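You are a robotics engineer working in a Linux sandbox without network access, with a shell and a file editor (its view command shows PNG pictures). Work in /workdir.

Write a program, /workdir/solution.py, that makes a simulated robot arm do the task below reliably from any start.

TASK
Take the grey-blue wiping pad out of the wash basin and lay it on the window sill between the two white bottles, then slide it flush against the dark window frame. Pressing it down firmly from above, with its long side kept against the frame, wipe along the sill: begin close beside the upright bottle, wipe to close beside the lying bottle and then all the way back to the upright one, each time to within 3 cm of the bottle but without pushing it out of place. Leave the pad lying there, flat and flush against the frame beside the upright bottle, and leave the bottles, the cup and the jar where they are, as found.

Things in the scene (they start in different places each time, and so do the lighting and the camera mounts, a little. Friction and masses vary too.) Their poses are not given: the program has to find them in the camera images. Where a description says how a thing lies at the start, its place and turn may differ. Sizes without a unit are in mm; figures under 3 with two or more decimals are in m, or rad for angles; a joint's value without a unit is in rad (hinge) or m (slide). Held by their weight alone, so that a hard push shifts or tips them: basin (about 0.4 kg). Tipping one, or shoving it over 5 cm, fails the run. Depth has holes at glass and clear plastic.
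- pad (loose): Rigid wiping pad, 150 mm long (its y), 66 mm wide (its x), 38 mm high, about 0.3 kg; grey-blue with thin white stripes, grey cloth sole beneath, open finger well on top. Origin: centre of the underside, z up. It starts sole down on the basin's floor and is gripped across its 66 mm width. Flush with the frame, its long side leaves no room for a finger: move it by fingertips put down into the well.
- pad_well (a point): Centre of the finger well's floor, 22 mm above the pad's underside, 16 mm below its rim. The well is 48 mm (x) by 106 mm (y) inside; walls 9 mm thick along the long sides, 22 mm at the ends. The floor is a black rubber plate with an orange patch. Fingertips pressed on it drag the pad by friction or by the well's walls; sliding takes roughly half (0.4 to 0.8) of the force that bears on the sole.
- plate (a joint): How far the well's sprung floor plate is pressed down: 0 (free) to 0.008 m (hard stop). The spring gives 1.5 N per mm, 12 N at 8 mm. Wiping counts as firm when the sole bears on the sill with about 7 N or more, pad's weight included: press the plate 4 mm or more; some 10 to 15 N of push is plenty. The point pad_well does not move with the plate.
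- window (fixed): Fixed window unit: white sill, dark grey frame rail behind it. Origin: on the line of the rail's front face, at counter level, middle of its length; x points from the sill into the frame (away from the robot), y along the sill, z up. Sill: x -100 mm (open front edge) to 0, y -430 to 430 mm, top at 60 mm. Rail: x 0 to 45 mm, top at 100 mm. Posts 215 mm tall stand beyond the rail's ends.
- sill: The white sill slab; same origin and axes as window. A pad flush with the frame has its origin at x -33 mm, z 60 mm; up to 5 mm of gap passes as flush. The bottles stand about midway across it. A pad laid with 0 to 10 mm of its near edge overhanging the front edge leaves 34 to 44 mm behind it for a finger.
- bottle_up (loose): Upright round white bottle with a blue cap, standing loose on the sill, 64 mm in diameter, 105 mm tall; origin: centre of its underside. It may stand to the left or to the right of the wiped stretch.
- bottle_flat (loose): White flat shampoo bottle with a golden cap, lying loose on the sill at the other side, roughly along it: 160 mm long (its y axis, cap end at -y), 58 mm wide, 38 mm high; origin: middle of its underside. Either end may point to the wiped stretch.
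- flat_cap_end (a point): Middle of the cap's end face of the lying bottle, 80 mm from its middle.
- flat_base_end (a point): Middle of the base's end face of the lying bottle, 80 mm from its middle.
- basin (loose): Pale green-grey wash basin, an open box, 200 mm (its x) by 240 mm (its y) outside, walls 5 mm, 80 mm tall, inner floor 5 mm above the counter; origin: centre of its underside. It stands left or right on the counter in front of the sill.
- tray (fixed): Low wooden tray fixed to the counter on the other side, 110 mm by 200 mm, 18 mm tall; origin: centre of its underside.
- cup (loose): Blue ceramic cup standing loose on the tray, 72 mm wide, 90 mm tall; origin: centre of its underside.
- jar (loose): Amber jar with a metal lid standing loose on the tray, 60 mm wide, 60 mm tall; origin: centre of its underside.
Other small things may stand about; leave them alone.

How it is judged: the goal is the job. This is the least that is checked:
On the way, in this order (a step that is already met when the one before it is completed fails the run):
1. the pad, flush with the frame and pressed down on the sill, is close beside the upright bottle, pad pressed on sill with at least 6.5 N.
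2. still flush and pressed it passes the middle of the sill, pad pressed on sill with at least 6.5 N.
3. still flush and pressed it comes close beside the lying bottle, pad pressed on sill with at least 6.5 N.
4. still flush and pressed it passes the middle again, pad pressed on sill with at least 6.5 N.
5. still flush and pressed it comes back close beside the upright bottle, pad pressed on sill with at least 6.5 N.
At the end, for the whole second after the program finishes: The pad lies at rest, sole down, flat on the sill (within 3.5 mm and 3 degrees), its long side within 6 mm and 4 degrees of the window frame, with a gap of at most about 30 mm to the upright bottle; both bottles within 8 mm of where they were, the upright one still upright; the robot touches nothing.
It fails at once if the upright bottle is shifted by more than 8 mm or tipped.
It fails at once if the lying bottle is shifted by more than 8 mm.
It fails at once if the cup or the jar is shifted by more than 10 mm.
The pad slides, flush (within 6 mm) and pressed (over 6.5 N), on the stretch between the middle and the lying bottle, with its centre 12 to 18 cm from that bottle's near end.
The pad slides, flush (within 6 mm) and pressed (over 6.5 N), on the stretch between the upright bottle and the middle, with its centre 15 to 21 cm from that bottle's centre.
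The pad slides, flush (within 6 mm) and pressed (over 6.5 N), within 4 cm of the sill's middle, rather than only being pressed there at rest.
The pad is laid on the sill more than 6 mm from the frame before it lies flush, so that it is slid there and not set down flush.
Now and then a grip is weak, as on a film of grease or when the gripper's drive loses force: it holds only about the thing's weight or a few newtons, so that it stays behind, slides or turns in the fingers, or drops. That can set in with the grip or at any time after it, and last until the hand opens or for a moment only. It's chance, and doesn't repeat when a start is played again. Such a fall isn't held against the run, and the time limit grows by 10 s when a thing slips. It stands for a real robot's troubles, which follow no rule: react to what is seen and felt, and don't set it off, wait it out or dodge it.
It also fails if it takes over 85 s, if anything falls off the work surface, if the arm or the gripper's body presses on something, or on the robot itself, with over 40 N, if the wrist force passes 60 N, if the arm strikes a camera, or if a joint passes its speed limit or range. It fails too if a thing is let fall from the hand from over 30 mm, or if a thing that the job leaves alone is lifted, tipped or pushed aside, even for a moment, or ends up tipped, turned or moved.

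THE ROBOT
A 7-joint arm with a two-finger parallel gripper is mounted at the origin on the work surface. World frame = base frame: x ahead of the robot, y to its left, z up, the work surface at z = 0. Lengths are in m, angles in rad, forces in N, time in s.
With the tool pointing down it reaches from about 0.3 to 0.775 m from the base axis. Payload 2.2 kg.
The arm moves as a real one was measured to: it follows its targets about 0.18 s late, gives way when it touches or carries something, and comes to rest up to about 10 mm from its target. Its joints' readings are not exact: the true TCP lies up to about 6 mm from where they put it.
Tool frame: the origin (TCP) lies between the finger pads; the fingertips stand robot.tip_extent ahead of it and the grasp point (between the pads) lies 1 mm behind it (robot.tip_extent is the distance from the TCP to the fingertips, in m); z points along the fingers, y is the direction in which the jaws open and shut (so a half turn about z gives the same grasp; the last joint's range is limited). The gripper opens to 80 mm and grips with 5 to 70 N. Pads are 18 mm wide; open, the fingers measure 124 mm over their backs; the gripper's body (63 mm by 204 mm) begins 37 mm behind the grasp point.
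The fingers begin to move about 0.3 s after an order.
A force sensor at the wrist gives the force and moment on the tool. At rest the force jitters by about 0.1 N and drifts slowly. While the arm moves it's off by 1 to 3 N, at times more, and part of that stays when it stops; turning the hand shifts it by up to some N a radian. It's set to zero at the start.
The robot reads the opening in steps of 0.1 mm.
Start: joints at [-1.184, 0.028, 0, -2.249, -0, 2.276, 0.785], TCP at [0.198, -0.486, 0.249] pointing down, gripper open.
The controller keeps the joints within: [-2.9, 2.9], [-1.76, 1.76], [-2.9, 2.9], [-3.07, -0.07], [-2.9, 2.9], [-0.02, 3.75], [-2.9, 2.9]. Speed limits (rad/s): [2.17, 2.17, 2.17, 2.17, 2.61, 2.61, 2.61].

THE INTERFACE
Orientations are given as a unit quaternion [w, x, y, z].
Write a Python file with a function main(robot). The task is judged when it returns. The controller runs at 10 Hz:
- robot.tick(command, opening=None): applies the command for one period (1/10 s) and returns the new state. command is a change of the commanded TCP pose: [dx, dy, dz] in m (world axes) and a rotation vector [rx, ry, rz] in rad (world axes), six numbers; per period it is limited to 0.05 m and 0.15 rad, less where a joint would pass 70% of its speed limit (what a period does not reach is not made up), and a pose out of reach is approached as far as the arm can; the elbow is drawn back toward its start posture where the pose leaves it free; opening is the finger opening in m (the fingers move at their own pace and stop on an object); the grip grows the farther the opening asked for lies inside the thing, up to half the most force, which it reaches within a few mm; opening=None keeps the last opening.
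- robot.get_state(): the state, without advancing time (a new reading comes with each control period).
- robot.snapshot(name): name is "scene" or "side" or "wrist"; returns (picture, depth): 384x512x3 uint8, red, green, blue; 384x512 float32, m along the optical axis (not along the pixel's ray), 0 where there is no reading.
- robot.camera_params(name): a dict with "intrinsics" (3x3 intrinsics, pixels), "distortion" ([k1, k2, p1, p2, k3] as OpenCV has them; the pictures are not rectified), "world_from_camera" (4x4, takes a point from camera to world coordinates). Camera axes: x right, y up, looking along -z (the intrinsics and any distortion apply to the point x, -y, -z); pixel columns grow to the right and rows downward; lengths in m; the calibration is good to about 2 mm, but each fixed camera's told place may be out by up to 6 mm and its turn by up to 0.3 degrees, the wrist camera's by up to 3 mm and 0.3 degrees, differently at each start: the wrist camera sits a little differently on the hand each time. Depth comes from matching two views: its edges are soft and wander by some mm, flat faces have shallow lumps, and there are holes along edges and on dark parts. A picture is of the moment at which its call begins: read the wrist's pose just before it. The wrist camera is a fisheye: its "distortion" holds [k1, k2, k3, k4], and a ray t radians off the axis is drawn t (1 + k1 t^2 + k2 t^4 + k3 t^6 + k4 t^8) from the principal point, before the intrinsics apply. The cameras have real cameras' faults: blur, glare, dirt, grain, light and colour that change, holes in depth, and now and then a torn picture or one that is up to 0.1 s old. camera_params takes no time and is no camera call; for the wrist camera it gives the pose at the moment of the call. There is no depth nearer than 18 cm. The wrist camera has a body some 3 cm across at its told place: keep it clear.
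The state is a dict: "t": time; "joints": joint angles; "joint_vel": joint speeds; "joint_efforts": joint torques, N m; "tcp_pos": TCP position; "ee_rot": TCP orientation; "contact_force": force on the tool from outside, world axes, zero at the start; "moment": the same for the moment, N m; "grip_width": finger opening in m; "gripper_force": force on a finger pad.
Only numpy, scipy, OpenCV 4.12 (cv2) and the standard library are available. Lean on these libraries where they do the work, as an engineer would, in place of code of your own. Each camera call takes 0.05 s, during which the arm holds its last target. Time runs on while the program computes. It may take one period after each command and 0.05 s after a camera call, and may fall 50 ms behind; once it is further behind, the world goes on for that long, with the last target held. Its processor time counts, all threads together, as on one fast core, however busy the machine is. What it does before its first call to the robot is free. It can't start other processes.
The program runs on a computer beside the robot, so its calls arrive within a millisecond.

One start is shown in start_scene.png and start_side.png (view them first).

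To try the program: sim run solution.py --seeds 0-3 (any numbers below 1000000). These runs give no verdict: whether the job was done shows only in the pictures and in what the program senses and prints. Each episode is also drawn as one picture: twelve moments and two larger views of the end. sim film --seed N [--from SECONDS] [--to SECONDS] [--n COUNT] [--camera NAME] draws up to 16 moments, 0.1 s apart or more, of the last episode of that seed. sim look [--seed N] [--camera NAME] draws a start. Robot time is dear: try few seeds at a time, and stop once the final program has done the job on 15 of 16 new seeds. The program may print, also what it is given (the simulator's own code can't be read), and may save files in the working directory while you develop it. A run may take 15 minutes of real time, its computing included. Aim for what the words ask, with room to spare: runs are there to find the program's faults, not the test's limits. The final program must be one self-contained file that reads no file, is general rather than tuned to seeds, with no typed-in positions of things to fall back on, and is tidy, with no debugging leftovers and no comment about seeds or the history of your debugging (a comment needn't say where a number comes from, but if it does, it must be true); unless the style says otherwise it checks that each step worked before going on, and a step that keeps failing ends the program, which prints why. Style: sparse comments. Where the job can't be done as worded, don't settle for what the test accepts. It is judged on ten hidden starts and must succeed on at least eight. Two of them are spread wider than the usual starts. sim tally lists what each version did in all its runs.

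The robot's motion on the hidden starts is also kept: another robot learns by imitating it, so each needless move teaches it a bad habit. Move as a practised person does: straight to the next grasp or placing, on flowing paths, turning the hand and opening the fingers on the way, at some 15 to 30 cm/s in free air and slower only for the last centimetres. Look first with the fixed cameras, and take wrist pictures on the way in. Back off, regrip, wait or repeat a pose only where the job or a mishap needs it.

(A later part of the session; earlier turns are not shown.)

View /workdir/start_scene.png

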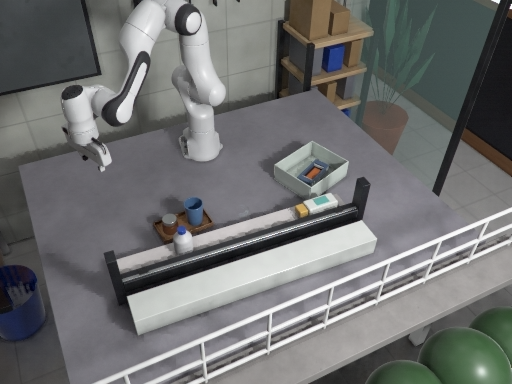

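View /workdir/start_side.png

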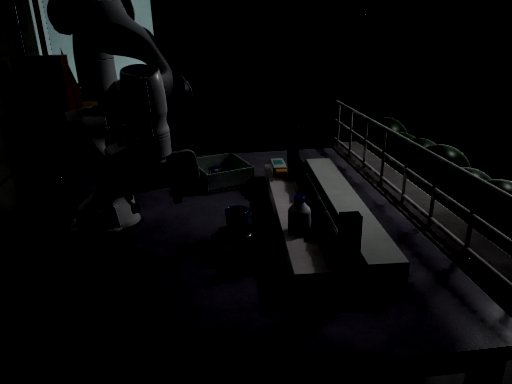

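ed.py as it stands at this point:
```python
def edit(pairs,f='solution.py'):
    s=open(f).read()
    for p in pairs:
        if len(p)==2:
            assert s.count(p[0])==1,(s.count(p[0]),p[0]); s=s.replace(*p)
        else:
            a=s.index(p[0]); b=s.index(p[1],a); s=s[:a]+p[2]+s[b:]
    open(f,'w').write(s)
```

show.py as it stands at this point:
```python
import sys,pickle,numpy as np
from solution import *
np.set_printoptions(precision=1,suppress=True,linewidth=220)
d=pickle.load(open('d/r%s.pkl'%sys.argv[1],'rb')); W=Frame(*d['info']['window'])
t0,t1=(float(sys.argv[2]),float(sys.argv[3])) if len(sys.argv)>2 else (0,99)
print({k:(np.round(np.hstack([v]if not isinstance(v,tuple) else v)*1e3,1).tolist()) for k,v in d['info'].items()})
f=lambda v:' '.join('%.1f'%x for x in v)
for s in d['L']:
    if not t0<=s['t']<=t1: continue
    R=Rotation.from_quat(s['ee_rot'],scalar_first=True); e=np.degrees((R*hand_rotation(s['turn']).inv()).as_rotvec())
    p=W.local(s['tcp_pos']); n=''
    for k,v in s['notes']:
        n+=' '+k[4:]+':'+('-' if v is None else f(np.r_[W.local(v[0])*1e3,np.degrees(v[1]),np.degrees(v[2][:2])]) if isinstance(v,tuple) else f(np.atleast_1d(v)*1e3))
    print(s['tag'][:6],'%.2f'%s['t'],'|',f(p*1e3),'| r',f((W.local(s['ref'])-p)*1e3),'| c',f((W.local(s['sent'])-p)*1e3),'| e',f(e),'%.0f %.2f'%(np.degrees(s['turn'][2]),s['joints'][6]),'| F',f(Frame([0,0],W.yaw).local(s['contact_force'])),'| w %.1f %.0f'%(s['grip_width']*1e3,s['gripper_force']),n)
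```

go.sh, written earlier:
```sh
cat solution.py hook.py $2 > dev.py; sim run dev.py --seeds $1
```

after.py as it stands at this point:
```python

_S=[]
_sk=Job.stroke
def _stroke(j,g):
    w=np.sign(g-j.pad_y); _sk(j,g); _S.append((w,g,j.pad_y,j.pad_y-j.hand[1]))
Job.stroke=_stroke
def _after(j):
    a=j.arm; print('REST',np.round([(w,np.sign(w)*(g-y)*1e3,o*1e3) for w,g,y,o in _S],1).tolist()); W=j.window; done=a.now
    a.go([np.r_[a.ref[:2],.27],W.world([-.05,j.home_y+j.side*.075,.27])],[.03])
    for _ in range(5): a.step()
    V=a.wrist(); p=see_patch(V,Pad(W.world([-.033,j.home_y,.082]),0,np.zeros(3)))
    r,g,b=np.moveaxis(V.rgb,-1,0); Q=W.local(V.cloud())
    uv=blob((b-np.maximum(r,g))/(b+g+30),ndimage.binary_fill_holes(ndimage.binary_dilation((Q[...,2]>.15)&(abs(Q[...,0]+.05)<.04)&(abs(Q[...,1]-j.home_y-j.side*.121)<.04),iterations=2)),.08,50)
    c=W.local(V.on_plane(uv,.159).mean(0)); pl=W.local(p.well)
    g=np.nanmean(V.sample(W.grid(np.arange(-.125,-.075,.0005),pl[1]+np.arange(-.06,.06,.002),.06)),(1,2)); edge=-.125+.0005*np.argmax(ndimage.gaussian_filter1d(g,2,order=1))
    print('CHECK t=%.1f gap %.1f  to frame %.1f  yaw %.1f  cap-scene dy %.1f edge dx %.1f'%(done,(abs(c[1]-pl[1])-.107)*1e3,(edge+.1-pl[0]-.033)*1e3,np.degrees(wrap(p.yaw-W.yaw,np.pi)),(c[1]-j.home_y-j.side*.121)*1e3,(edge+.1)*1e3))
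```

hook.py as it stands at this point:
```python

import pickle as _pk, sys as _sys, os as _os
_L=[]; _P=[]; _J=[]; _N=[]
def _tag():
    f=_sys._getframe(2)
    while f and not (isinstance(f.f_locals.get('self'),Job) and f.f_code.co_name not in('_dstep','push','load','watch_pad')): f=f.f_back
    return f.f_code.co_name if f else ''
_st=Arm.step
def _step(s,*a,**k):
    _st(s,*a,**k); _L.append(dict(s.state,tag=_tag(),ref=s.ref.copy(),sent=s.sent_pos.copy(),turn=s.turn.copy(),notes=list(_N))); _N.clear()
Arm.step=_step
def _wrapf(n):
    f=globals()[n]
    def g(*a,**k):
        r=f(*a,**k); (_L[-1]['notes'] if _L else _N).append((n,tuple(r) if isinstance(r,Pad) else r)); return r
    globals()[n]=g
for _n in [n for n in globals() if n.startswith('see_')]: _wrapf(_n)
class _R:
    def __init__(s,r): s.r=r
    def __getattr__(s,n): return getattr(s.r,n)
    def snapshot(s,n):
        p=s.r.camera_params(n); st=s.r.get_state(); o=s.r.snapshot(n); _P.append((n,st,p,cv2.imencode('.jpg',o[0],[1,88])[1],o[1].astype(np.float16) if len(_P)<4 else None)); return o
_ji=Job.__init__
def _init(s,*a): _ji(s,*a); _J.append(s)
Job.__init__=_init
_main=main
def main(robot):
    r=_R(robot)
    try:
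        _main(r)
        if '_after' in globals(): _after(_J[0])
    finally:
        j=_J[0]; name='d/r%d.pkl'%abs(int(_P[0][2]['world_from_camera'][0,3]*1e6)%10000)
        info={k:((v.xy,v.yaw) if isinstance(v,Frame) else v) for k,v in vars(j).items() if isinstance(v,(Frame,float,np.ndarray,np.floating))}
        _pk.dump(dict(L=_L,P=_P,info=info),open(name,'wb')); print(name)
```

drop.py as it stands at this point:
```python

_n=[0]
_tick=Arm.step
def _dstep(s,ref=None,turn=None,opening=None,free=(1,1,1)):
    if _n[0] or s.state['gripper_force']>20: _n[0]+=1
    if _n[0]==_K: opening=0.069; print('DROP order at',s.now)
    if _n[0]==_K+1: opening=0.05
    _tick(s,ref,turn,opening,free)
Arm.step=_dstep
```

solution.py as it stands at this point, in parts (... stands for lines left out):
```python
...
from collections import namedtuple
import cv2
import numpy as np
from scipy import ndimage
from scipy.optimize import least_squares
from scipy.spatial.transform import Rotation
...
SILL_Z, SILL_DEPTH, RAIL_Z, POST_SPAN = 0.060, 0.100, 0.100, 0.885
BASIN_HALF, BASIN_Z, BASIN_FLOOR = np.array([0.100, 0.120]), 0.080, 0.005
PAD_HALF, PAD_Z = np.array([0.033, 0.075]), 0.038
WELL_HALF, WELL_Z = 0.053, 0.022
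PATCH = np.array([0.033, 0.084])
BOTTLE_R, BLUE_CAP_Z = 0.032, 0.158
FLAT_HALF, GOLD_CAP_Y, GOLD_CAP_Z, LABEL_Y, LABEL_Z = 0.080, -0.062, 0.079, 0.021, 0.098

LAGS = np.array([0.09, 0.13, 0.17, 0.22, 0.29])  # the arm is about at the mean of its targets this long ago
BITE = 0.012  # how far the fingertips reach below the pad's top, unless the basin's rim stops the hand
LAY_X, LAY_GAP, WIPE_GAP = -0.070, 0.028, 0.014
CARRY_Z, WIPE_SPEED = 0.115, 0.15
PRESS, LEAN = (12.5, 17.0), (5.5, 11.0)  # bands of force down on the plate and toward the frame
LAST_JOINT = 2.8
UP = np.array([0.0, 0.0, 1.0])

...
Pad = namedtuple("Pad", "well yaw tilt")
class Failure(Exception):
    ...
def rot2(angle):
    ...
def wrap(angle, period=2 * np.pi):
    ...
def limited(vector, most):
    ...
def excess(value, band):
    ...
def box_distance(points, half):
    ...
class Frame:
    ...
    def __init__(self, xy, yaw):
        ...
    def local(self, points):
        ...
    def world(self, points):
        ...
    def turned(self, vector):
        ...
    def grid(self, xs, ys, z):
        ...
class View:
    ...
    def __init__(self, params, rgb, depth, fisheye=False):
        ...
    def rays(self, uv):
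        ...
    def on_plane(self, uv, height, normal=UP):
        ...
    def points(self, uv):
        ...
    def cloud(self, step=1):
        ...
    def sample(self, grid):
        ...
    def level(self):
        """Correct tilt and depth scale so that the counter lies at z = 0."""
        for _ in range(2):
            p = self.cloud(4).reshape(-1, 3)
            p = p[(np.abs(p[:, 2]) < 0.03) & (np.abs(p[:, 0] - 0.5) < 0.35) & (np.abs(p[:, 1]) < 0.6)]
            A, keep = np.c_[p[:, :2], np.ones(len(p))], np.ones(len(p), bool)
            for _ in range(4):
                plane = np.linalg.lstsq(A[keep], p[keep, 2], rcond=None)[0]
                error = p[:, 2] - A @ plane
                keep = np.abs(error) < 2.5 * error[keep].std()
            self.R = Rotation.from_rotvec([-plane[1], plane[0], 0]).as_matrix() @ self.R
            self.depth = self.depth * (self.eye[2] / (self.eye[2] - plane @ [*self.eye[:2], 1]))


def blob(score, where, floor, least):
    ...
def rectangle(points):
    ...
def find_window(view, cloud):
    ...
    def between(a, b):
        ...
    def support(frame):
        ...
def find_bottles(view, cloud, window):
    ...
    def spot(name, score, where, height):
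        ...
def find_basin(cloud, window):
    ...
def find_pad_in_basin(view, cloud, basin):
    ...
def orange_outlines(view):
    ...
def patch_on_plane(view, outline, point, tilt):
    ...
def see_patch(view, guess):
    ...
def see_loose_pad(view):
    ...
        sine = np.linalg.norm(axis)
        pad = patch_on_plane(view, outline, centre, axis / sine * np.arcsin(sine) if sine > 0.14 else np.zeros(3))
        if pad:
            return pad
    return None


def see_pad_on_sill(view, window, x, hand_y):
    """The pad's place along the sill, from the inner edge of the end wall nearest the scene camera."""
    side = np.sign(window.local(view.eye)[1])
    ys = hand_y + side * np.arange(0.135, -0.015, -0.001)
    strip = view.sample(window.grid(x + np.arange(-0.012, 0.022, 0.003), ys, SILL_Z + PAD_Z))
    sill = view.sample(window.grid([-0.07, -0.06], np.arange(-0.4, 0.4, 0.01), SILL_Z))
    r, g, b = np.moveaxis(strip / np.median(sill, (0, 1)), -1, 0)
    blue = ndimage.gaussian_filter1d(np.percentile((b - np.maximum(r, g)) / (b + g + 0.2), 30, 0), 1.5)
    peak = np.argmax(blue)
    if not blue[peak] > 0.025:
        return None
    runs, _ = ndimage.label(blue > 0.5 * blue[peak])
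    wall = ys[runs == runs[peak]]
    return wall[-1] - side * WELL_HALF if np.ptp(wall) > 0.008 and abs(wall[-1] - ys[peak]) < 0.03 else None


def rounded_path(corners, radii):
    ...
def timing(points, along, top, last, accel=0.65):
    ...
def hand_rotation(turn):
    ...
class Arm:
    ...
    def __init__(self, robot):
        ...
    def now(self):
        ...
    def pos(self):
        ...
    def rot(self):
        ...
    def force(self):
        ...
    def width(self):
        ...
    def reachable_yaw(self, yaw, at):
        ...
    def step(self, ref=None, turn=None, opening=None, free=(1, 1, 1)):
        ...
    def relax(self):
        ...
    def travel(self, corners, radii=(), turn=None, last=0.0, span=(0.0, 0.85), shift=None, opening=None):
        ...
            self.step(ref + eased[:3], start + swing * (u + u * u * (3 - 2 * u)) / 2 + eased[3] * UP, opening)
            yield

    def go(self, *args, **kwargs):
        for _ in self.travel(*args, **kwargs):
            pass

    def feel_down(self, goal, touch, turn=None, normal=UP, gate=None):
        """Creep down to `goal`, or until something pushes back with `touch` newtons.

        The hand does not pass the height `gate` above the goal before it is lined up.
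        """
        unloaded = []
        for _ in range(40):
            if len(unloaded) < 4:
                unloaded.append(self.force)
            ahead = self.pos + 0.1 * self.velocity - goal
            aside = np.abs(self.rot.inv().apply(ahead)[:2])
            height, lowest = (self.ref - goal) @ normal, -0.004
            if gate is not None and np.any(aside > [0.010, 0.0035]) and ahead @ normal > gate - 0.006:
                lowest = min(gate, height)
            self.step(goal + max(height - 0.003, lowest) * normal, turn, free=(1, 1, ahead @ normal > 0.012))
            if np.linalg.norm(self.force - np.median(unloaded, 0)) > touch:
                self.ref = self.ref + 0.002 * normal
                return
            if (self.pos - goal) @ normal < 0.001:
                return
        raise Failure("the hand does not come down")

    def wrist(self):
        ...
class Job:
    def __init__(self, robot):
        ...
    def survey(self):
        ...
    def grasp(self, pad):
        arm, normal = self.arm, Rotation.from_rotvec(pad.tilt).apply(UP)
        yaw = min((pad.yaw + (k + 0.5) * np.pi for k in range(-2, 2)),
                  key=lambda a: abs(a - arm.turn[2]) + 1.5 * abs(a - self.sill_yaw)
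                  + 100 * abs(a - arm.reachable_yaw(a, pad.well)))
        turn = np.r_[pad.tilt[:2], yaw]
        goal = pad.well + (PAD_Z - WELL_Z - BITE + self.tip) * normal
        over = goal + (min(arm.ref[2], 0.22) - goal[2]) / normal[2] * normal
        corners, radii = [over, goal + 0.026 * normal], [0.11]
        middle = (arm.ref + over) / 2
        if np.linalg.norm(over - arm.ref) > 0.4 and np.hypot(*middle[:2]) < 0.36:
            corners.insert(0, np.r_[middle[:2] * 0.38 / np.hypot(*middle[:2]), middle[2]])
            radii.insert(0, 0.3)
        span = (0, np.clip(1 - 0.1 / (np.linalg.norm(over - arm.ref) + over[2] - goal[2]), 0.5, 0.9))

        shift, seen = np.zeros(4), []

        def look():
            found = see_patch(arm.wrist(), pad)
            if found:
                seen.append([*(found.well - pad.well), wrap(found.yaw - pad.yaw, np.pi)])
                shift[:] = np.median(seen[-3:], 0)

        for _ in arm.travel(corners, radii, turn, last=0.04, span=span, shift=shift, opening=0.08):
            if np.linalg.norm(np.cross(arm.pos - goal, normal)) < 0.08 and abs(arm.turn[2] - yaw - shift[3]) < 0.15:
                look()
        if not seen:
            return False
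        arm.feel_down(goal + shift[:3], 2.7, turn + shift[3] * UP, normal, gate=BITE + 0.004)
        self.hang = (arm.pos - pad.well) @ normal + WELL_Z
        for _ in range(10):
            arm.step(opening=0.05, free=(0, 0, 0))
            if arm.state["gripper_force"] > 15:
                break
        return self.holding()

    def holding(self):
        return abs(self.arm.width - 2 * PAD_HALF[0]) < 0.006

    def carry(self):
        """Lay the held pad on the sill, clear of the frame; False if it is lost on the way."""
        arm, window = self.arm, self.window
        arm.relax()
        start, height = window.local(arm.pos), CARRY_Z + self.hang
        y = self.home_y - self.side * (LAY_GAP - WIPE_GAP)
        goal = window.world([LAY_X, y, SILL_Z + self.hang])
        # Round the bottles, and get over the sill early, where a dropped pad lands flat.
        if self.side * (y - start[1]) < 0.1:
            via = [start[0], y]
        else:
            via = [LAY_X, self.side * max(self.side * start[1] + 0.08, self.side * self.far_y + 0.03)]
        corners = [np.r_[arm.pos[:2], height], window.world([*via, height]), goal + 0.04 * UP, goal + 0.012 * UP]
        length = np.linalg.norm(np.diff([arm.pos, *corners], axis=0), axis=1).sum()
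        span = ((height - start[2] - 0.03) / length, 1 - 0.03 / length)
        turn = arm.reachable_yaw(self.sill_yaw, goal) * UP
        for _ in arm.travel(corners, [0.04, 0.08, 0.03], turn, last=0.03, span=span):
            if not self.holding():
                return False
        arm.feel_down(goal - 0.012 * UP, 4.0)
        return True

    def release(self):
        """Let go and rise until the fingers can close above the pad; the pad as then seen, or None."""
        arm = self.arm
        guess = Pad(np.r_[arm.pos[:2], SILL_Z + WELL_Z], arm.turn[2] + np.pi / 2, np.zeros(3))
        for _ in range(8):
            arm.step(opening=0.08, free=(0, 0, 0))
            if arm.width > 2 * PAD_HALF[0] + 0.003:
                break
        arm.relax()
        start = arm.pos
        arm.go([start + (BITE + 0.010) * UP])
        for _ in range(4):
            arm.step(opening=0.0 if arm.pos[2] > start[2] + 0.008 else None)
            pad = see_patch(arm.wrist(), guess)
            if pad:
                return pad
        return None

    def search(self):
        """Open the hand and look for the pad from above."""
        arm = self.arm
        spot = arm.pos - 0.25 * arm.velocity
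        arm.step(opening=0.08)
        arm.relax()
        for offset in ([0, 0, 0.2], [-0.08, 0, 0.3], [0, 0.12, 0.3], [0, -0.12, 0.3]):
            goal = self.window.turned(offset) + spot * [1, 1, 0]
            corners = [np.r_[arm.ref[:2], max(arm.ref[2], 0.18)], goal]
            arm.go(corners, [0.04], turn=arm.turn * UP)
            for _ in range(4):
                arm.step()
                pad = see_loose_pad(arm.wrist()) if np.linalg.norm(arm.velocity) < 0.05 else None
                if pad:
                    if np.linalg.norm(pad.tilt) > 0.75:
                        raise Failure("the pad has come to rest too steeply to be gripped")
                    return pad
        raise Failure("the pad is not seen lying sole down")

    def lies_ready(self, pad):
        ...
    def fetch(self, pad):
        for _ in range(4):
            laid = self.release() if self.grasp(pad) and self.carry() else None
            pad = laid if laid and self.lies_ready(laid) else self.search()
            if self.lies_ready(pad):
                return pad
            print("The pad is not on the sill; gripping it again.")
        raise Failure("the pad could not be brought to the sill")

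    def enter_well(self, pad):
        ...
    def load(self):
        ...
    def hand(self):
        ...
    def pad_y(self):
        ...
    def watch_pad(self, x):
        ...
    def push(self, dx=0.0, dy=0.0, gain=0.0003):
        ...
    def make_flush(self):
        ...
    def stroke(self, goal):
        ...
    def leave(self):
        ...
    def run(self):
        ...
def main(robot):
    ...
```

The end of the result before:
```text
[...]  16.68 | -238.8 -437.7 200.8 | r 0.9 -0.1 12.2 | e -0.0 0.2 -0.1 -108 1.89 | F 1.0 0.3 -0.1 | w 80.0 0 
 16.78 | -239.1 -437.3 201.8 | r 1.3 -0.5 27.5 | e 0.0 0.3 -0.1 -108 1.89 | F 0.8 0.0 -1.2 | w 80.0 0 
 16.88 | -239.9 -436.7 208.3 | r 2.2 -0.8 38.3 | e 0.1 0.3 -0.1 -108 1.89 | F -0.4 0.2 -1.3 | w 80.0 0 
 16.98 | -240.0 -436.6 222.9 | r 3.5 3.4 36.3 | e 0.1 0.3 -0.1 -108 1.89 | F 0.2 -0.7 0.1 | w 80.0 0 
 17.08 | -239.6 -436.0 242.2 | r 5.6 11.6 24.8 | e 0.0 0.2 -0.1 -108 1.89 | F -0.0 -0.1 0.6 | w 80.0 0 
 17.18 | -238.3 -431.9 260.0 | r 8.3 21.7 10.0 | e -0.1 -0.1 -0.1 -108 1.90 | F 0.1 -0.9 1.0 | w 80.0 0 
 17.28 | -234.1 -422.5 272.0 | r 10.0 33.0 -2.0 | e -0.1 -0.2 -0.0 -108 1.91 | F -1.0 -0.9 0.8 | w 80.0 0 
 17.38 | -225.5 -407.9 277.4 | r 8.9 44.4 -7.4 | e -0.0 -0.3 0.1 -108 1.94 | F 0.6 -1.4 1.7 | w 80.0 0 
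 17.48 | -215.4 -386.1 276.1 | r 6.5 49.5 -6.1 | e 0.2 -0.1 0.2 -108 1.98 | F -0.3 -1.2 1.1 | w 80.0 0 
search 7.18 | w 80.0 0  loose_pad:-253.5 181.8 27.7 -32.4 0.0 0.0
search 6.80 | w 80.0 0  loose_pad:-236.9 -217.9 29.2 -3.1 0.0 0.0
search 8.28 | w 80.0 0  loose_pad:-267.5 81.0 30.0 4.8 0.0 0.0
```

```bash
cd /workdir; cat > t10.py <<'E'
import sys,pickle,glob
from solution import *
out=[]
for f in glob.glob('d/r*.pkl'):
    d=pickle.load(open(f,'rb')); W=Frame(*d['info']['window']); P=d['P']
    V=View(P[0][2],cv2.imdecode(P[0][3],1),np.median([p[4].astype(np.float32) for p in P[:3]],0)); V.level()
    B=find_basin(V.cloud(),W)
    ps=[n[1] for l in d['L'] for n in l['notes'] if n[0]=='see_patch' and n[1] is not None]; p=Frame(ps[1][0],ps[1][1])
    t=np.arange(0,.2,.001); room=[min(t[np.argmax(box_distance(B.local(p.world(np.c_[s*t,0*t+o])),BASIN_HALF-.005)>0)] for o in(-.01,.01)) for s in(-1,1)]
    r=''
    if P[3][0]=='wrist':
        V=View(P[3][2],cv2.imdecode(P[3][3],1),P[3][4].astype(np.float32),True); pad=see_patch(V,Pad(np.r_[p.xy,.027],0,np.zeros(3)))
        if pad:
            x,y,z=Frame(pad.well,pad.yaw).local(V.cloud(2).reshape(-1,3)).T
            m=(abs(y)<.012)&(z>.06)&(z<.1)
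            r=[(np.percentile(s*x[m&(s*x>.03)],[5,20,50])*1e3).round().tolist()+[int((m&(s*x>.03)).sum())] if (m&(s*x>.03)).sum()>5 else None for s in(-1,1)],P[3][1]['tcp_pos'][2].round(3)
    out.append((min(room),f[3:-4],(B.local(p.xy)*1e3).round(),round(np.degrees(wrap(p.yaw-B.yaw,np.pi))),np.array(room)*1e3,r))
for o in sorted(out,key=lambda o:o[0]): print(*o[1:])
E
python3 t10.py
```

```text
5616 [ 33. -12.] 8 [128.  62.] ([[123.0, 124.0, 126.0, 117], [66.0, 67.0, 69.0, 84]], np.float64(0.219))
5575 [27.  4.] -23 [128.  70.] ([[115.0, 117.0, 119.0, 60], [81.0, 86.0, 159.0, 435]], np.float64(0.223))
1633 [-20.   2.] -6 [ 75. 115.] ([[67.0, 68.0, 68.0, 135], [121.0, 122.0, 123.0, 201]], np.float64(0.215))
8441 [ 20. -11.] -9 [115.  75.] ([[110.0, 111.0, 113.0, 131], [80.0, 174.0, 202.0, 555]], np.float64(0.223))
8145 [19. -3.] -4 [114.  76.] ([[103.0, 104.0, 104.0, 84], [87.0, 88.0, 202.0, 416]], np.float64(0.221))
3638 [-18. -11.] -6 [ 77. 113.] ([[70.0, 70.0, 71.0, 70], [119.0, 120.0, 121.0, 105]], np.float64(0.224))
1134 [18. 10.] -18 [116.  78.] ([[105.0, 107.0, 109.0, 152], [87.0, 90.0, 151.0, 503]], np.float64(0.216))
7017 [16. 18.] -8 [111.  79.] ([[100.0, 101.0, 102.0, 141], [89.0, 90.0, 160.0, 559]], np.float64(0.218))
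5803 [16. 22.] -5 [111.  79.] ([[103.0, 103.0, 104.0, 123], [86.0, 86.0, 87.0, 137]], np.float64(0.221))
2778 [-16. -11.] 10 [ 79. 112.] ([[76.0, 77.0, 78.0, 126], [114.0, 115.0, 117.0, 208]], np.float64(0.222))
8178 [ 16. -12.] 7 [111.  79.] ([[103.0, 104.0, 105.0, 84], [87.0, 88.0, 89.0, 85]], np.float64(0.228))
4208 [-15.  18.] 5 [ 80. 110.] ([[71.0, 72.0, 73.0, 72], [119.0, 119.0, 120.0, 77]], np.float64(0.219))
3283 [12.  5.] -4 [108.  83.] ([[101.0, 102.0, 102.0, 64], [88.0, 88.0, 89.0, 118]], np.float64(0.228))
8780 [12. -3.] -2 [107.  84.] ([[108.0, 109.0, 109.0, 64], [81.0, 82.0, 83.0, 127]], np.float64(0.225))
8003 [10. -3.] -10 [105.  85.] ([[95.0, 96.0, 98.0, 156], [93.0, 95.0, 138.0, 436]], np.float64(0.191))
6876 [-9. -3.] -7 [ 86. 104.] ([[90.0, 91.0, 92.0, 50], [100.0, 100.0, 102.0, 182]], np.float64(0.23))
5892 [13. -5.] -28 [117.  88.] ([[107.0, 109.0, 112.0, 47], [97.0, 103.0, 183.0, 438]], np.float64(0.221))
1786 [-4. -1.] -2 [91. 99.] ([[91.0, 91.0, 92.0, 127], [98.0, 99.0, 168.0, 376]], np.float64(0.214))
5847 [-4. -6.] -10 [91. 99.] ([[88.0, 89.0, 91.0, 40], [102.0, 103.0, 105.0, 154]], np.float64(0.227))
5978 [ 3. -2.] 1 [98. 92.] ([[91.0, 92.0, 93.0, 103], [97.0, 98.0, 194.0, 255]], np.float64(0.22))
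2628 [-4. -9.] -18 [ 93. 101.] ([[89.0, 91.0, 93.0, 33], [104.0, 108.0, 175.0, 246]], np.float64(0.225))
15 [-1. -2.] -2 [94. 97.] ([[94.0, 94.0, 95.0, 133], [95.0, 96.0, 190.0, 464]], np.float64(0.222))
9471 [0. 4.] 10 [96. 95.] ([[86.0, 87.0, 90.0, 32], [102.0, 104.0, 156.0, 149]], np.float64(0.223))
2265 [ -1. -13.] -14 [95. 97.] ([[101.0, 102.0, 104.0, 187], [90.0, 90.0, 92.0, 148]], np.float64(0.179))
3720 [-1. -8.] 16 [96. 97.] ([[96.0, 97.0, 99.0, 93], [97.0, 98.0, 100.0, 93]], np.float64(0.225))
588 [-1.  2.] 24 [ 98. 101.] ([[90.0, 92.0, 96.0, 124], [112.0, 115.0, 121.0, 266]], np.float64(0.222))
```

```bash
cd /workdir; python3 - <<'E'
from ed import edit
edit([
("BITE = 0.012","OPEN, FINGER = 0.080, 0.022\nBITE = 0.012"),
("def see_pad_on_sill",'''def finger_slack(view, pad):
    """Spare width for a finger between the pad and whatever stands on its -x and its +x side."""
    x, y, z = Frame(pad.well, pad.yaw).local(view.cloud(2).reshape(-1, 3)).T
    tall = (np.abs(y) < 0.012) & (z > pad.well[2] + 0.031) & (z < pad.well[2] + 0.1)
    sides = [reach[tall & (reach > PAD_HALF[0] - 0.005) & (reach < 0.1)] for reach in (-x, x)]
    return np.array([np.percentile(side, 10) if len(side) > 15 else 0.1 for side in sides]) - PAD_HALF[0] - FINGER


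def see_pad_on_sill'''),
("    def feel_down","    def wrist",'''    def feel_down(self, goal, touch, normal=UP, gate=None):
        """Creep down to `goal`, or until something pushes back with `touch` newtons.

        With a `gate`, the hand lines up before it passes that height above the goal, and it bears
        a finger's brushing past something on the way.
        """
        unloaded = []
        for _ in range(50):
            if len(unloaded) < 4:
                unloaded.append(self.force)
            ahead = self.pos + 0.1 * self.velocity - goal
            aside = np.abs(self.rot.inv().apply(ahead)[:2])
            height, lowest = (self.ref - goal) @ normal, -0.015
            if gate and ahead @ normal > gate - 0.006 and np.any(aside > [0.010, 0.003]):
                lowest = min(gate, height)
            self.step(goal + max(height - 0.003, lowest) * normal, free=(1, 1, ahead @ normal > 0.012))
            left = (self.pos - goal) @ normal
            if np.linalg.norm(self.force - np.median(unloaded, 0)) > (9.0 if gate and left > 0.008 else touch):
                self.ref = self.ref + 0.002 * normal
                return
            if left < 0.002:
                self.ref = goal
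                return

'''),
("        shift, seen = np.zeros(4), []","    def holding",'''        shift, seen, slacks = np.zeros(4), [], []
        for _ in arm.travel(corners, radii, turn, last=0.04, span=span, shift=shift, opening=OPEN):
            if np.linalg.norm(np.cross(arm.pos - goal, normal)) > 0.1:
                continue
            view = arm.wrist()
            found = see_patch(view, pad)
            if not found:
                continue
            if arm.pos[2] > 0.17 and not pad.tilt.any():
                slacks.append(finger_slack(view, found))
            slack = np.median(slacks, 0) if slacks else np.ones(2)
            across = np.r_[np.cos(found.yaw), np.sin(found.yaw), 0]
            if slack.min() < 0.003 and len(slacks) > 1:
                self.make_room(found, turn, across * np.sign(slack[1] - slack[0]) * (0.02 - slack.min()))
                return False
            if abs(arm.turn[2] - yaw - shift[3]) < 0.15:
                # Next to a wall, that finger goes down the middle of its gap.
                dodge = np.clip((OPEN - 2 * PAD_HALF[0] - slack) / 2, 0, 0.004)
                seen.append([*(found.well - pad.well + across * (dodge[0] - dodge[1])), wrap(found.yaw - pad.yaw, np.pi)])
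                shift[:] = np.median(seen[-3:], 0)
        if not seen:
            return False
        arm.turn = turn + shift[3] * UP
        arm.feel_down(goal + shift[:3], 2.7, normal, gate=BITE + 0.004)
        self.hang = (arm.pos - pad.well) @ normal + WELL_Z
        if self.hang > PAD_Z + self.tip + 0.002:
            return False
        for _ in range(10):
            arm.step(opening=0.05, free=(0, 0, 0))
            if arm.state["gripper_force"] > 15:
                break
        return self.holding()

    def make_room(self, pad, turn, pull):
        """Draw the pad away from a wall by its well."""
        arm = self.arm
        goal = pad.well + (PAD_Z - WELL_Z - 0.007 + self.tip) * UP
        arm.go([goal + 0.11 * UP, goal + 0.018 * UP], [0.05], turn, last=0.03, span=(0, 0.6), opening=0.0)
        arm.feel_down(goal, 2.7)
        arm.relax()
        arm.go([arm.ref + pull + limited(pull, 0.015) + 0.001 * UP])
        for _ in range(3):
            arm.step()

'''),
("arm.step(opening=0.08, free","arm.step(opening=OPEN, free"),
("        arm.step(opening=0.08)\n        arm.relax()\n","        arm.relax()\n"),
("arm.go(corners, [0.04], turn=arm.turn * UP)\n            for _ in range(4):\n                arm.step()","arm.go(corners, [0.04], turn=arm.turn * UP, opening=OPEN if arm.width > 0.04 else None)\n            for _ in range(4):\n                arm.step(opening=OPEN)"),
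("        for _ in range(4):\n            laid","        for _ in range(5):\n            laid"),
("The pad is not on the sill; gripping it again.","The pad is not on the sill yet; reaching for it again."),
])
edit([("n.startswith('see_')","n.startswith(('see_','finger_'))")],'hook.py')
edit([("    if _n[0]==_K+1: opening=0.05","    if _n[0]==_K+1 and opening is None: opening=0.05")],'drop.py')
E
cat after.py summ.py > x.py; bash go.sh 33 x.py| grep -v "File\|\^\|1 run"; python3 show.py 5616 1 4.5 | cut -d'|' -f1,2,3,6,7
(cat after.py summ.py; echo "
_fs=finger_slack; _c=[]
def finger_slack(v,p):
    _c.append(1); return _fs(v,p)-(0.02 if len(_c)<3 else 0)") > x.py;  bash go.sh 20 x.py| grep -v "File\|\^\|1 run"; python3 show.py 1633 3 10 | cut -d'|' -f1,2,3,6,7
```

```text
seed 33: ran (21.9 s, 0.15 s of it while the program computed)
  peaks (forces smoothed over 0.04 s; joint_speed as a share of its limit): {'wrist_N': 25.46, 'joint_speed': 0.52}
  printed:
    STROKE z 10.5..19.2 lean 1.4..15.4 drag 6.1 xback 0.4 zrange 1.0 miss 0/32 q7 2.75
      grip min 35 hang 40.0 {'grasp': 4.0, 'carry': 4.2, 'relea': 1.0, 'enter': 2.0, 'make_': 1.2, 'strok': 4.6, 'leave': 1.0}
    REST [[-1.0, 5.8, 3.0], [1.0, 1.2, 0.0]]
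    CHECK t=18.6 gap 9.1  to frame 1.2  yaw -1.8  cap-scene dy -3.6 edge dx -0.5
    d/r5616.pkl
seed 33 drawn, picture: /workdir/pics/film_42_33.png
{'tip': [8.0], 'window': [661.8, 24.3, -45.0], 'side': [1000.0], 'home_y': [144.6], 'far_y': [-96.2], 'sill_yaw': [-1615.8], 'hang': [40.0], 'unloaded': [597.7, 459.3, -184.2]}
grasp 1.00 | -365.2 -486.5 241.7 | r 35.7 19.5 -13.2 | F 0.7 0.5 -1.1 | w 80.0 0 
grasp 1.10 | -342.1 -471.9 236.0 | r 29.8 14.9 -15.4 | F 0.3 0.2 0.5 | w 80.0 0  patch:-257.3 -442.4 27.0 -20.9 0.0 0.0 er_slack:45.0 11.6
grasp 1.25 | -316.3 -455.1 224.5 | r 24.9 10.1 -19.8 | F 0.8 0.7 0.0 | w 80.0 0  patch:-257.8 -441.6 27.0 -21.1 0.0 0.0 er_slack:45.0 11.1
grasp 1.40 | -299.5 -444.8 210.1 | r 23.4 8.7 -26.6 | F 0.7 -0.1 0.6 | w 80.0 0  patch:-258.2 -440.7 27.0 -21.4 0.0 0.0 er_slack:45.0 11.2
grasp 1.55 | -286.2 -437.2 190.8 | r 22.4 -1.4 -34.0 | F 0.8 0.9 0.9 | w 80.0 0  patch:-258.3 -439.8 27.0 -21.2 0.0 0.0 er_slack:45.0 11.3
grasp 1.70 | -275.2 -432.6 166.1 | r 15.3 -6.4 -40.8 | F 1.9 1.8 0.3 | w 80.0 0  patch:-258.5 -439.0 27.0 -21.5 0.0 0.0
grasp 1.85 | -268.1 -432.1 136.8 | r 8.4 -7.2 -40.2 | F 0.7 -0.0 -0.3 | w 80.0 0  patch:-258.4 -440.8 27.0 -21.8 0.0 0.0
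grasp 2.00 | -265.1 -434.3 106.4 | r 5.3 -5.1 -29.7 | F 0.8 -0.4 -0.6 | w 80.0 0  patch:-258.2 -436.7 27.0 -21.5 0.0 0.0
grasp 2.15 | -263.5 -437.4 81.5 | r 3.7 -1.4 -15.9 | F 0.8 -0.5 -0.9 | w 80.0 0  patch:-258.0 -435.6 27.0 -21.3 0.0 0.0
grasp 2.30 | -261.6 -439.3 66.2 | r 1.9 2.3 -1.2 | F 0.9 0.3 -0.1 | w 80.0 0  patch:-257.8 -435.0 27.0 -21.3 0.0 0.0
grasp 2.45 | -259.2 -439.4 61.7 | r -0.1 4.2 0.3 | F 1.2 -0.0 -0.2 | w 80.0 0 
grasp 2.55 | -257.6 -438.7 61.9 | r -1.7 3.5 -2.9 | F 1.1 0.2 0.3 | w 80.0 0 
grasp 2.65 | -256.4 -438.0 62.0 | r -2.9 2.8 -6.0 | F 0.8 0.3 0.3 | w 80.0 0 
grasp 2.75 | -255.9 -437.7 61.3 | r -3.4 2.5 -6.3 | F 1.1 0.0 0.1 | w 80.0 0 
grasp 2.85 | -256.0 -437.7 59.4 | r -3.2 2.5 -4.4 | F 0.9 0.2 -0.1 | w 80.0 0 
grasp 2.95 | -256.3 -437.8 57.6 | r -3.0 2.7 -2.6 | F 0.3 1.7 2.7 | w 80.0 1 
grasp 3.05 | -256.1 -438.0 57.6 | r -3.2 2.8 -2.6 | F -0.8 2.0 2.9 | w 79.9 2 
grasp 3.15 | -256.1 -438.0 57.6 | r -3.2 2.9 -2.6 | F -1.0 2.0 3.2 | w 79.9 2 
grasp 3.25 | -256.1 -438.1 57.6 | r -3.1 2.9 -2.6 | F -0.9 2.1 3.5 | w 79.9 2 
grasp 3.35 | -256.2 -438.1 57.5 | r -3.1 2.9 -2.5 | F -0.7 1.8 3.8 | w 79.9 2 
grasp 3.45 | -256.2 -438.1 57.4 | r -3.1 2.9 -2.4 | F -0.5 1.6 4.2 | w 79.9 2 
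grasp 3.55 | -256.2 -438.0 57.2 | r -3.1 2.9 -2.2 | F -0.2 1.4 4.5 | w 80.0 2 
grasp 3.65 | -256.4 -438.0 57.0 | r -2.9 2.8 -2.0 | F 0.5 0.8 3.2 | w 80.0 1 
grasp 3.75 | -258.0 -436.9 55.3 | r -1.3 1.8 -0.3 | F 1.2 -0.3 0.0 | w 80.0 0 
grasp 3.85 | -259.9 -435.4 52.2 | r 0.6 0.2 -0.2 | F 1.1 0.2 0.2 | w 80.0 0 
grasp 3.95 | -260.8 -434.5 49.3 | r 1.5 -0.7 -0.3 | F 1.1 0.4 0.0 | w 80.0 0 
grasp 4.05 | -260.9 -434.1 46.9 | r 1.7 -1.1 -0.9 | F 1.6 -0.1 0.1 | w 80.0 0 
grasp 4.15 | -260.7 -434.0 45.0 | r 1.4 -1.2 -2.0 | F 0.7 0.0 2.8 | w 80.0 0 
grasp 4.25 | -259.9 -434.6 44.6 | r 0.6 -0.6 0.4 | F 0.6 0.5 2.9 | w 80.0 0 
grasp 4.35 | -259.7 -434.7 44.6 | r 0.4 -0.4 0.4 | F 0.6 0.4 1.8 | w 80.0 0 
grasp 4.45 | -259.7 -434.7 44.6 | r 0.4 -0.4 0.4 | F 0.6 0.4 1.9 | w 80.0 0 
seed 20: ran (29.03 s, 0.13 s of it while the program computed)
  peaks (forces smoothed over 0.04 s; joint_speed as a share of its limit): {'wrist_N': 25.74, 'joint_speed': 0.43}
  printed:
    The pad is not on the sill yet; reaching for it again.
    STROKE z 9.8..19.7 lean 1.7..15.5 drag 5.9 xback 0.4 zrange 0.8 miss 0/40 q7 2.69
      grip min 35 hang 36.0 {'grasp': 6.0, 'make_': 4.1, 'searc': 1.3, 'carry': 4.3, 'relea': 1.0, 'enter': 2.0, 'strok': 5.8, 'leave': 0.9}
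    REST [[-1.0, 0.5, -1.0], [1.0, 5.6, -6.0]]
    CHECK t=25.8 gap 11.0  to frame 1.1  yaw -1.5  cap-scene dy 1.0 edge dx 6.5
    d/r1633.pkl
seed 20 drawn, picture: /workdir/pics/film_43_20.png
{'tip': [8.0], 'window': [679.2, 41.6, -0.4], 'side': [1000.0], 'home_y': [175.0], 'far_y': [-135.4], 'sill_yaw': [-1571.2], 'hang': [36.0], 'unloaded': [2412.2, 253.3, -13.8]}
grasp 3.08 | -314.0 115.5 229.6 | r 5.6 52.0 -4.1 | F -1.1 -9.3 -0.1 | w 80.0 0 
grasp 3.18 | -311.8 144.3 228.0 | r 3.2 51.2 -3.4 | F -2.0 -8.3 -0.4 | w 80.0 0 
grasp 3.28 | -310.3 172.3 226.2 | r 1.6 50.3 -2.7 | F -1.6 -9.1 -0.3 | w 80.0 0 
grasp 3.38 | -309.5 199.7 224.6 | r 0.7 46.4 -3.4 | F -1.8 -8.8 0.2 | w 80.0 0 
grasp 3.48 | -309.1 225.5 222.8 | r 0.2 41.0 -6.1 | F -0.7 -9.7 0.2 | w 80.0 0 
grasp 3.58 | -309.0 248.4 219.9 | r -0.0 36.0 -10.3 | F -0.1 -9.7 0.3 | w 80.0 0  patch:-295.6 325.7 27.0 -3.4 0.0 0.0 er_slack:11.9 45.0
grasp 3.73 | -308.5 275.3 212.4 | r 11.7 27.4 -17.9 | F -0.3 -9.2 0.7 | w 80.0 0  patch:-296.1 325.1 27.0 -3.6 0.0 0.0 er_slack:12.3 45.0
make_r 3.88 | -302.0 294.4 201.7 | r 5.2 9.8 -10.2 | F -0.2 -9.3 0.5 | w 80.0 0 
make_r 3.98 | -297.7 301.3 193.6 | r 1.1 7.3 -10.8 | F 0.7 -9.4 0.2 | w 80.0 0 
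make_r 4.08 | -294.4 305.0 185.8 | r -2.1 9.7 -18.0 | F 0.7 -9.9 0.3 | w 80.0 0 
make_r 4.18 | -292.6 308.9 176.5 | r -3.6 11.8 -30.6 | F 0.5 -10.3 0.5 | w 73.8 0 
make_r 4.28 | -292.7 314.2 162.9 | r -3.4 10.1 -40.6 | F 0.6 -10.3 -0.0 | w 64.3 0 
make_r 4.38 | -294.3 319.6 144.2 | r -1.8 5.5 -41.8 | F 0.1 -10.3 0.7 | w 54.4 0 
make_r 4.48 | -296.3 323.2 122.0 | r 0.3 1.8 -35.7 | F 0.4 -8.5 0.9 | w 44.4 0 
make_r 4.58 | -297.6 324.8 100.2 | r 1.5 0.3 -26.0 | F 0.8 -8.3 -1.2 | w 34.4 0 
make_r 4.68 | -297.6 325.0 81.7 | r 1.5 0.1 -15.8 | F 0.8 -9.6 -1.2 | w 24.4 0 
make_r 4.78 | -296.7 325.0 68.5 | r 0.6 0.1 -6.5 | F 0.7 -10.2 -0.4 | w 14.4 0 
make_r 4.88 | -295.6 325.3 61.0 | r -0.5 -0.2 -2.0 | F 0.2 -10.0 -0.6 | w 4.4 0 
make_r 4.98 | -294.5 325.9 58.2 | r -1.5 -0.9 -2.2 | F 0.2 -9.9 -0.0 | w 0.6 0 
make_r 5.08 | -294.0 326.5 57.4 | r -2.1 -1.5 -4.4 | F -0.2 -10.3 0.3 | w 0.5 0 
make_r 5.18 | -293.9 327.0 56.6 | r -2.2 -1.9 -6.6 | F -0.0 -10.1 0.4 | w 0.5 0 
make_r 5.28 | -293.9 327.1 54.7 | r -2.1 -2.0 -7.7 | F -0.2 -10.3 0.3 | w 0.5 0 
make_r 5.38 | -294.1 326.7 51.7 | r -2.0 -1.7 -7.7 | F -0.1 -10.4 0.2 | w 0.5 0 
make_r 5.48 | -294.3 326.1 48.2 | r -1.7 -1.0 -7.2 | F -0.4 -10.4 0.5 | w 0.5 0 
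make_r 5.58 | -294.6 325.4 44.7 | r -1.5 -0.3 -6.7 | F -0.1 -9.7 0.3 | w 0.5 0 
make_r 5.68 | -294.3 325.4 43.4 | r 2.8 -0.9 -2.2 | F -1.4 -11.1 7.1 | w 0.5 0 
make_r 5.78 | -293.5 325.4 43.6 | r 11.7 -1.5 -2.2 | F -0.9 -9.8 0.9 | w 0.5 0 
make_r 5.88 | -289.7 324.5 43.7 | r 20.9 -1.4 -2.0 | F -1.8 -10.5 1.6 | w 0.5 0 
make_r 5.98 | -282.4 324.3 44.0 | r 23.0 -1.8 -2.1 | F -2.6 -10.4 2.3 | w 0.5 0 
make_r 6.08 | -272.8 324.0 44.0 | r 18.9 -1.8 -2.0 | F -1.5 -9.6 0.9 | w 0.5 1 
make_r 6.18 | -263.2 323.6 43.9 | r 11.2 -1.6 -1.7 | F -1.0 -10.2 3.0 | w 0.5 1 
make_r 6.28 | -256.0 323.3 43.8 | r 3.9 -1.2 -1.7 | F -1.6 -9.6 3.5 | w 0.5 1 
make_r 6.38 | -251.9 323.4 44.0 | r -0.2 -1.4 -1.9 | F -1.8 -10.2 3.5 | w 0.5 1 
make_r 6.48 | -250.3 323.6 44.1 | r -1.7 -1.6 -2.0 | F -1.7 -10.9 3.8 | w 0.5 0 
search 6.58 | -249.9 323.6 44.3 | r 1.2 0.2 3.3 | F -1.9 -11.4 3.7 | w 0.5 0 
search 6.68 | -249.6 323.6 44.8 | r 0.8 0.3 12.5 | F -1.0 -9.9 -0.1 | w 0.5 0 
search 6.78 | -248.9 323.6 45.8 | r 0.1 0.2 27.7 | F -1.0 -10.0 -1.0 | w 0.5 0 
search 6.88 | -246.8 324.4 49.9 | r -1.9 -0.6 46.4 | F -0.9 -10.3 -1.6 | w 0.5 0 
search 6.98 | -243.4 325.5 62.5 | r -5.3 -1.7 60.1 | F -0.6 -10.5 -0.6 | w 0.5 0 
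search 7.08 | -239.2 326.5 86.1 | r -9.6 -2.6 59.1 | F -0.1 -9.6 -1.1 | w 0.5 0 
search 7.18 | -236.6 327.0 116.8 | r -12.5 -3.2 47.3 | F 2.1 -10.3 0.3 | w 0.5 0 
search 7.28 | -236.6 327.4 147.6 | r -13.4 -3.7 31.4 | F 0.1 -8.7 1.1 | w 0.5 0 
search 7.38 | -238.8 327.7 173.0 | r -12.7 -4.2 16.8 | F -0.3 -9.9 1.2 | w 0.5 0 
search 7.48 | -242.7 327.7 190.2 | r -10.5 -4.5 6.4 | F 0.3 -10.7 2.5 | w 0.5 0 
search 7.58 | -247.7 326.9 198.6 | r -6.3 -3.9 0.8 | F 0.3 -10.6 0.6 | w 0.5 0 
search 7.68 | -252.1 325.8 200.1 | r -2.1 -2.7 -0.1 | F 0.0 -10.5 0.5 | w 0.5 0 
search 7.78 | -255.4 324.3 198.1 | r 1.2 -1.2 1.9 | F -0.2 -9.5 0.6 | w 0.5 0  loose_pad:-253.2 325.0 30.9 -3.9 0.0 0.0
grasp 7.93 | -257.5 322.5 195.5 | r 3.6 1.3 1.3 | F -0.2 -10.2 0.0 | w 0.5 0  patch:-253.4 324.6 30.9 -4.1 0.0 0.0 er_slack:45.0 22.0
grasp 8.08 | -257.4 321.5 194.9 | r 3.9 2.7 -15.0 | F 0.4 -9.8 0.7 | w 6.7 0  patch:-253.1 324.5 30.9 -3.7 0.0 0.0 er_slack:45.0 21.8
grasp 8.23 | -258.1 320.5 189.6 | r 4.8 4.1 -41.4 | F -0.0 -10.3 2.0 | w 21.2 0  patch:-253.2 324.7 30.9 -3.7 0.0 0.0 er_slack:45.0 21.9
grasp 8.38 | -258.8 320.7 168.6 | r 5.6 3.9 -53.8 | F -0.1 -9.4 1.8 | w 36.1 0  patch:-254.3 327.2 30.9 -4.6 0.0 0.0
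grasp 8.53 | -259.2 321.7 133.8 | r 5.9 3.0 -43.6 | F -0.9 -10.7 -0.9 | w 51.1 0  patch:-254.1 325.3 30.9 -3.8 0.0 0.0
grasp 8.68 | -260.1 321.2 98.3 | r 6.2 3.9 -23.9 | F 0.3 -10.6 -1.4 | w 66.1 0  patch:-254.6 325.2 30.9 -3.9 0.0 0.0
grasp 8.83 | -261.8 320.0 73.8 | r 7.6 5.3 -4.8 | F -1.2 -9.7 -0.8 | w 78.7 0  patch:-254.8 325.4 30.9 -4.3 0.0 0.0
grasp 8.98 | -261.3 320.7 64.7 | r 6.7 4.6 1.2 | F -0.1 -10.5 -0.4 | w 79.9 0 
grasp 9.08 | -259.5 322.3 64.9 | r 4.9 3.0 -2.0 | F 0.3 -9.8 -0.2 | w 80.0 0 
grasp 9.18 | -257.1 324.2 66.4 | r 2.6 1.2 -6.5 | F -0.5 -9.8 0.1 | w 80.0 0 
grasp 9.28 | -255.6 325.2 66.5 | r 1.0 0.2 -9.6 | F 0.4 -9.8 0.5 | w 80.0 0 
grasp 9.38 | -255.1 325.2 64.2 | r 0.6 0.1 -10.3 | F -0.1 -10.1 1.1 | w 80.0 0 
grasp 9.48 | -255.1 325.0 60.2 | r 0.5 0.4 -9.3 | F 0.1 -9.9 0.3 | w 80.0 0 
grasp 9.58 | -255.1 324.7 55.3 | r 0.5 0.6 -7.3 | F -0.2 -10.5 0.6 | w 80.0 0 
grasp 9.68 | -254.9 324.7 50.5 | r 0.4 0.6 -5.5 | F 0.3 -10.3 0.4 | w 80.0 0 
grasp 9.78 | -254.7 324.8 46.4 | r 0.1 0.6 -4.5 | F -0.6 -10.3 0.2 | w 80.0 0 
grasp 9.88 | -253.5 325.6 44.9 | r -1.1 -0.3 -6.0 | F -0.7 -10.7 3.1 | w 80.0 0 
grasp 9.98 | -252.7 326.1 44.6 | r -1.9 -0.8 -3.7 | F -0.7 -10.7 3.6 | w 80.0 0
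```

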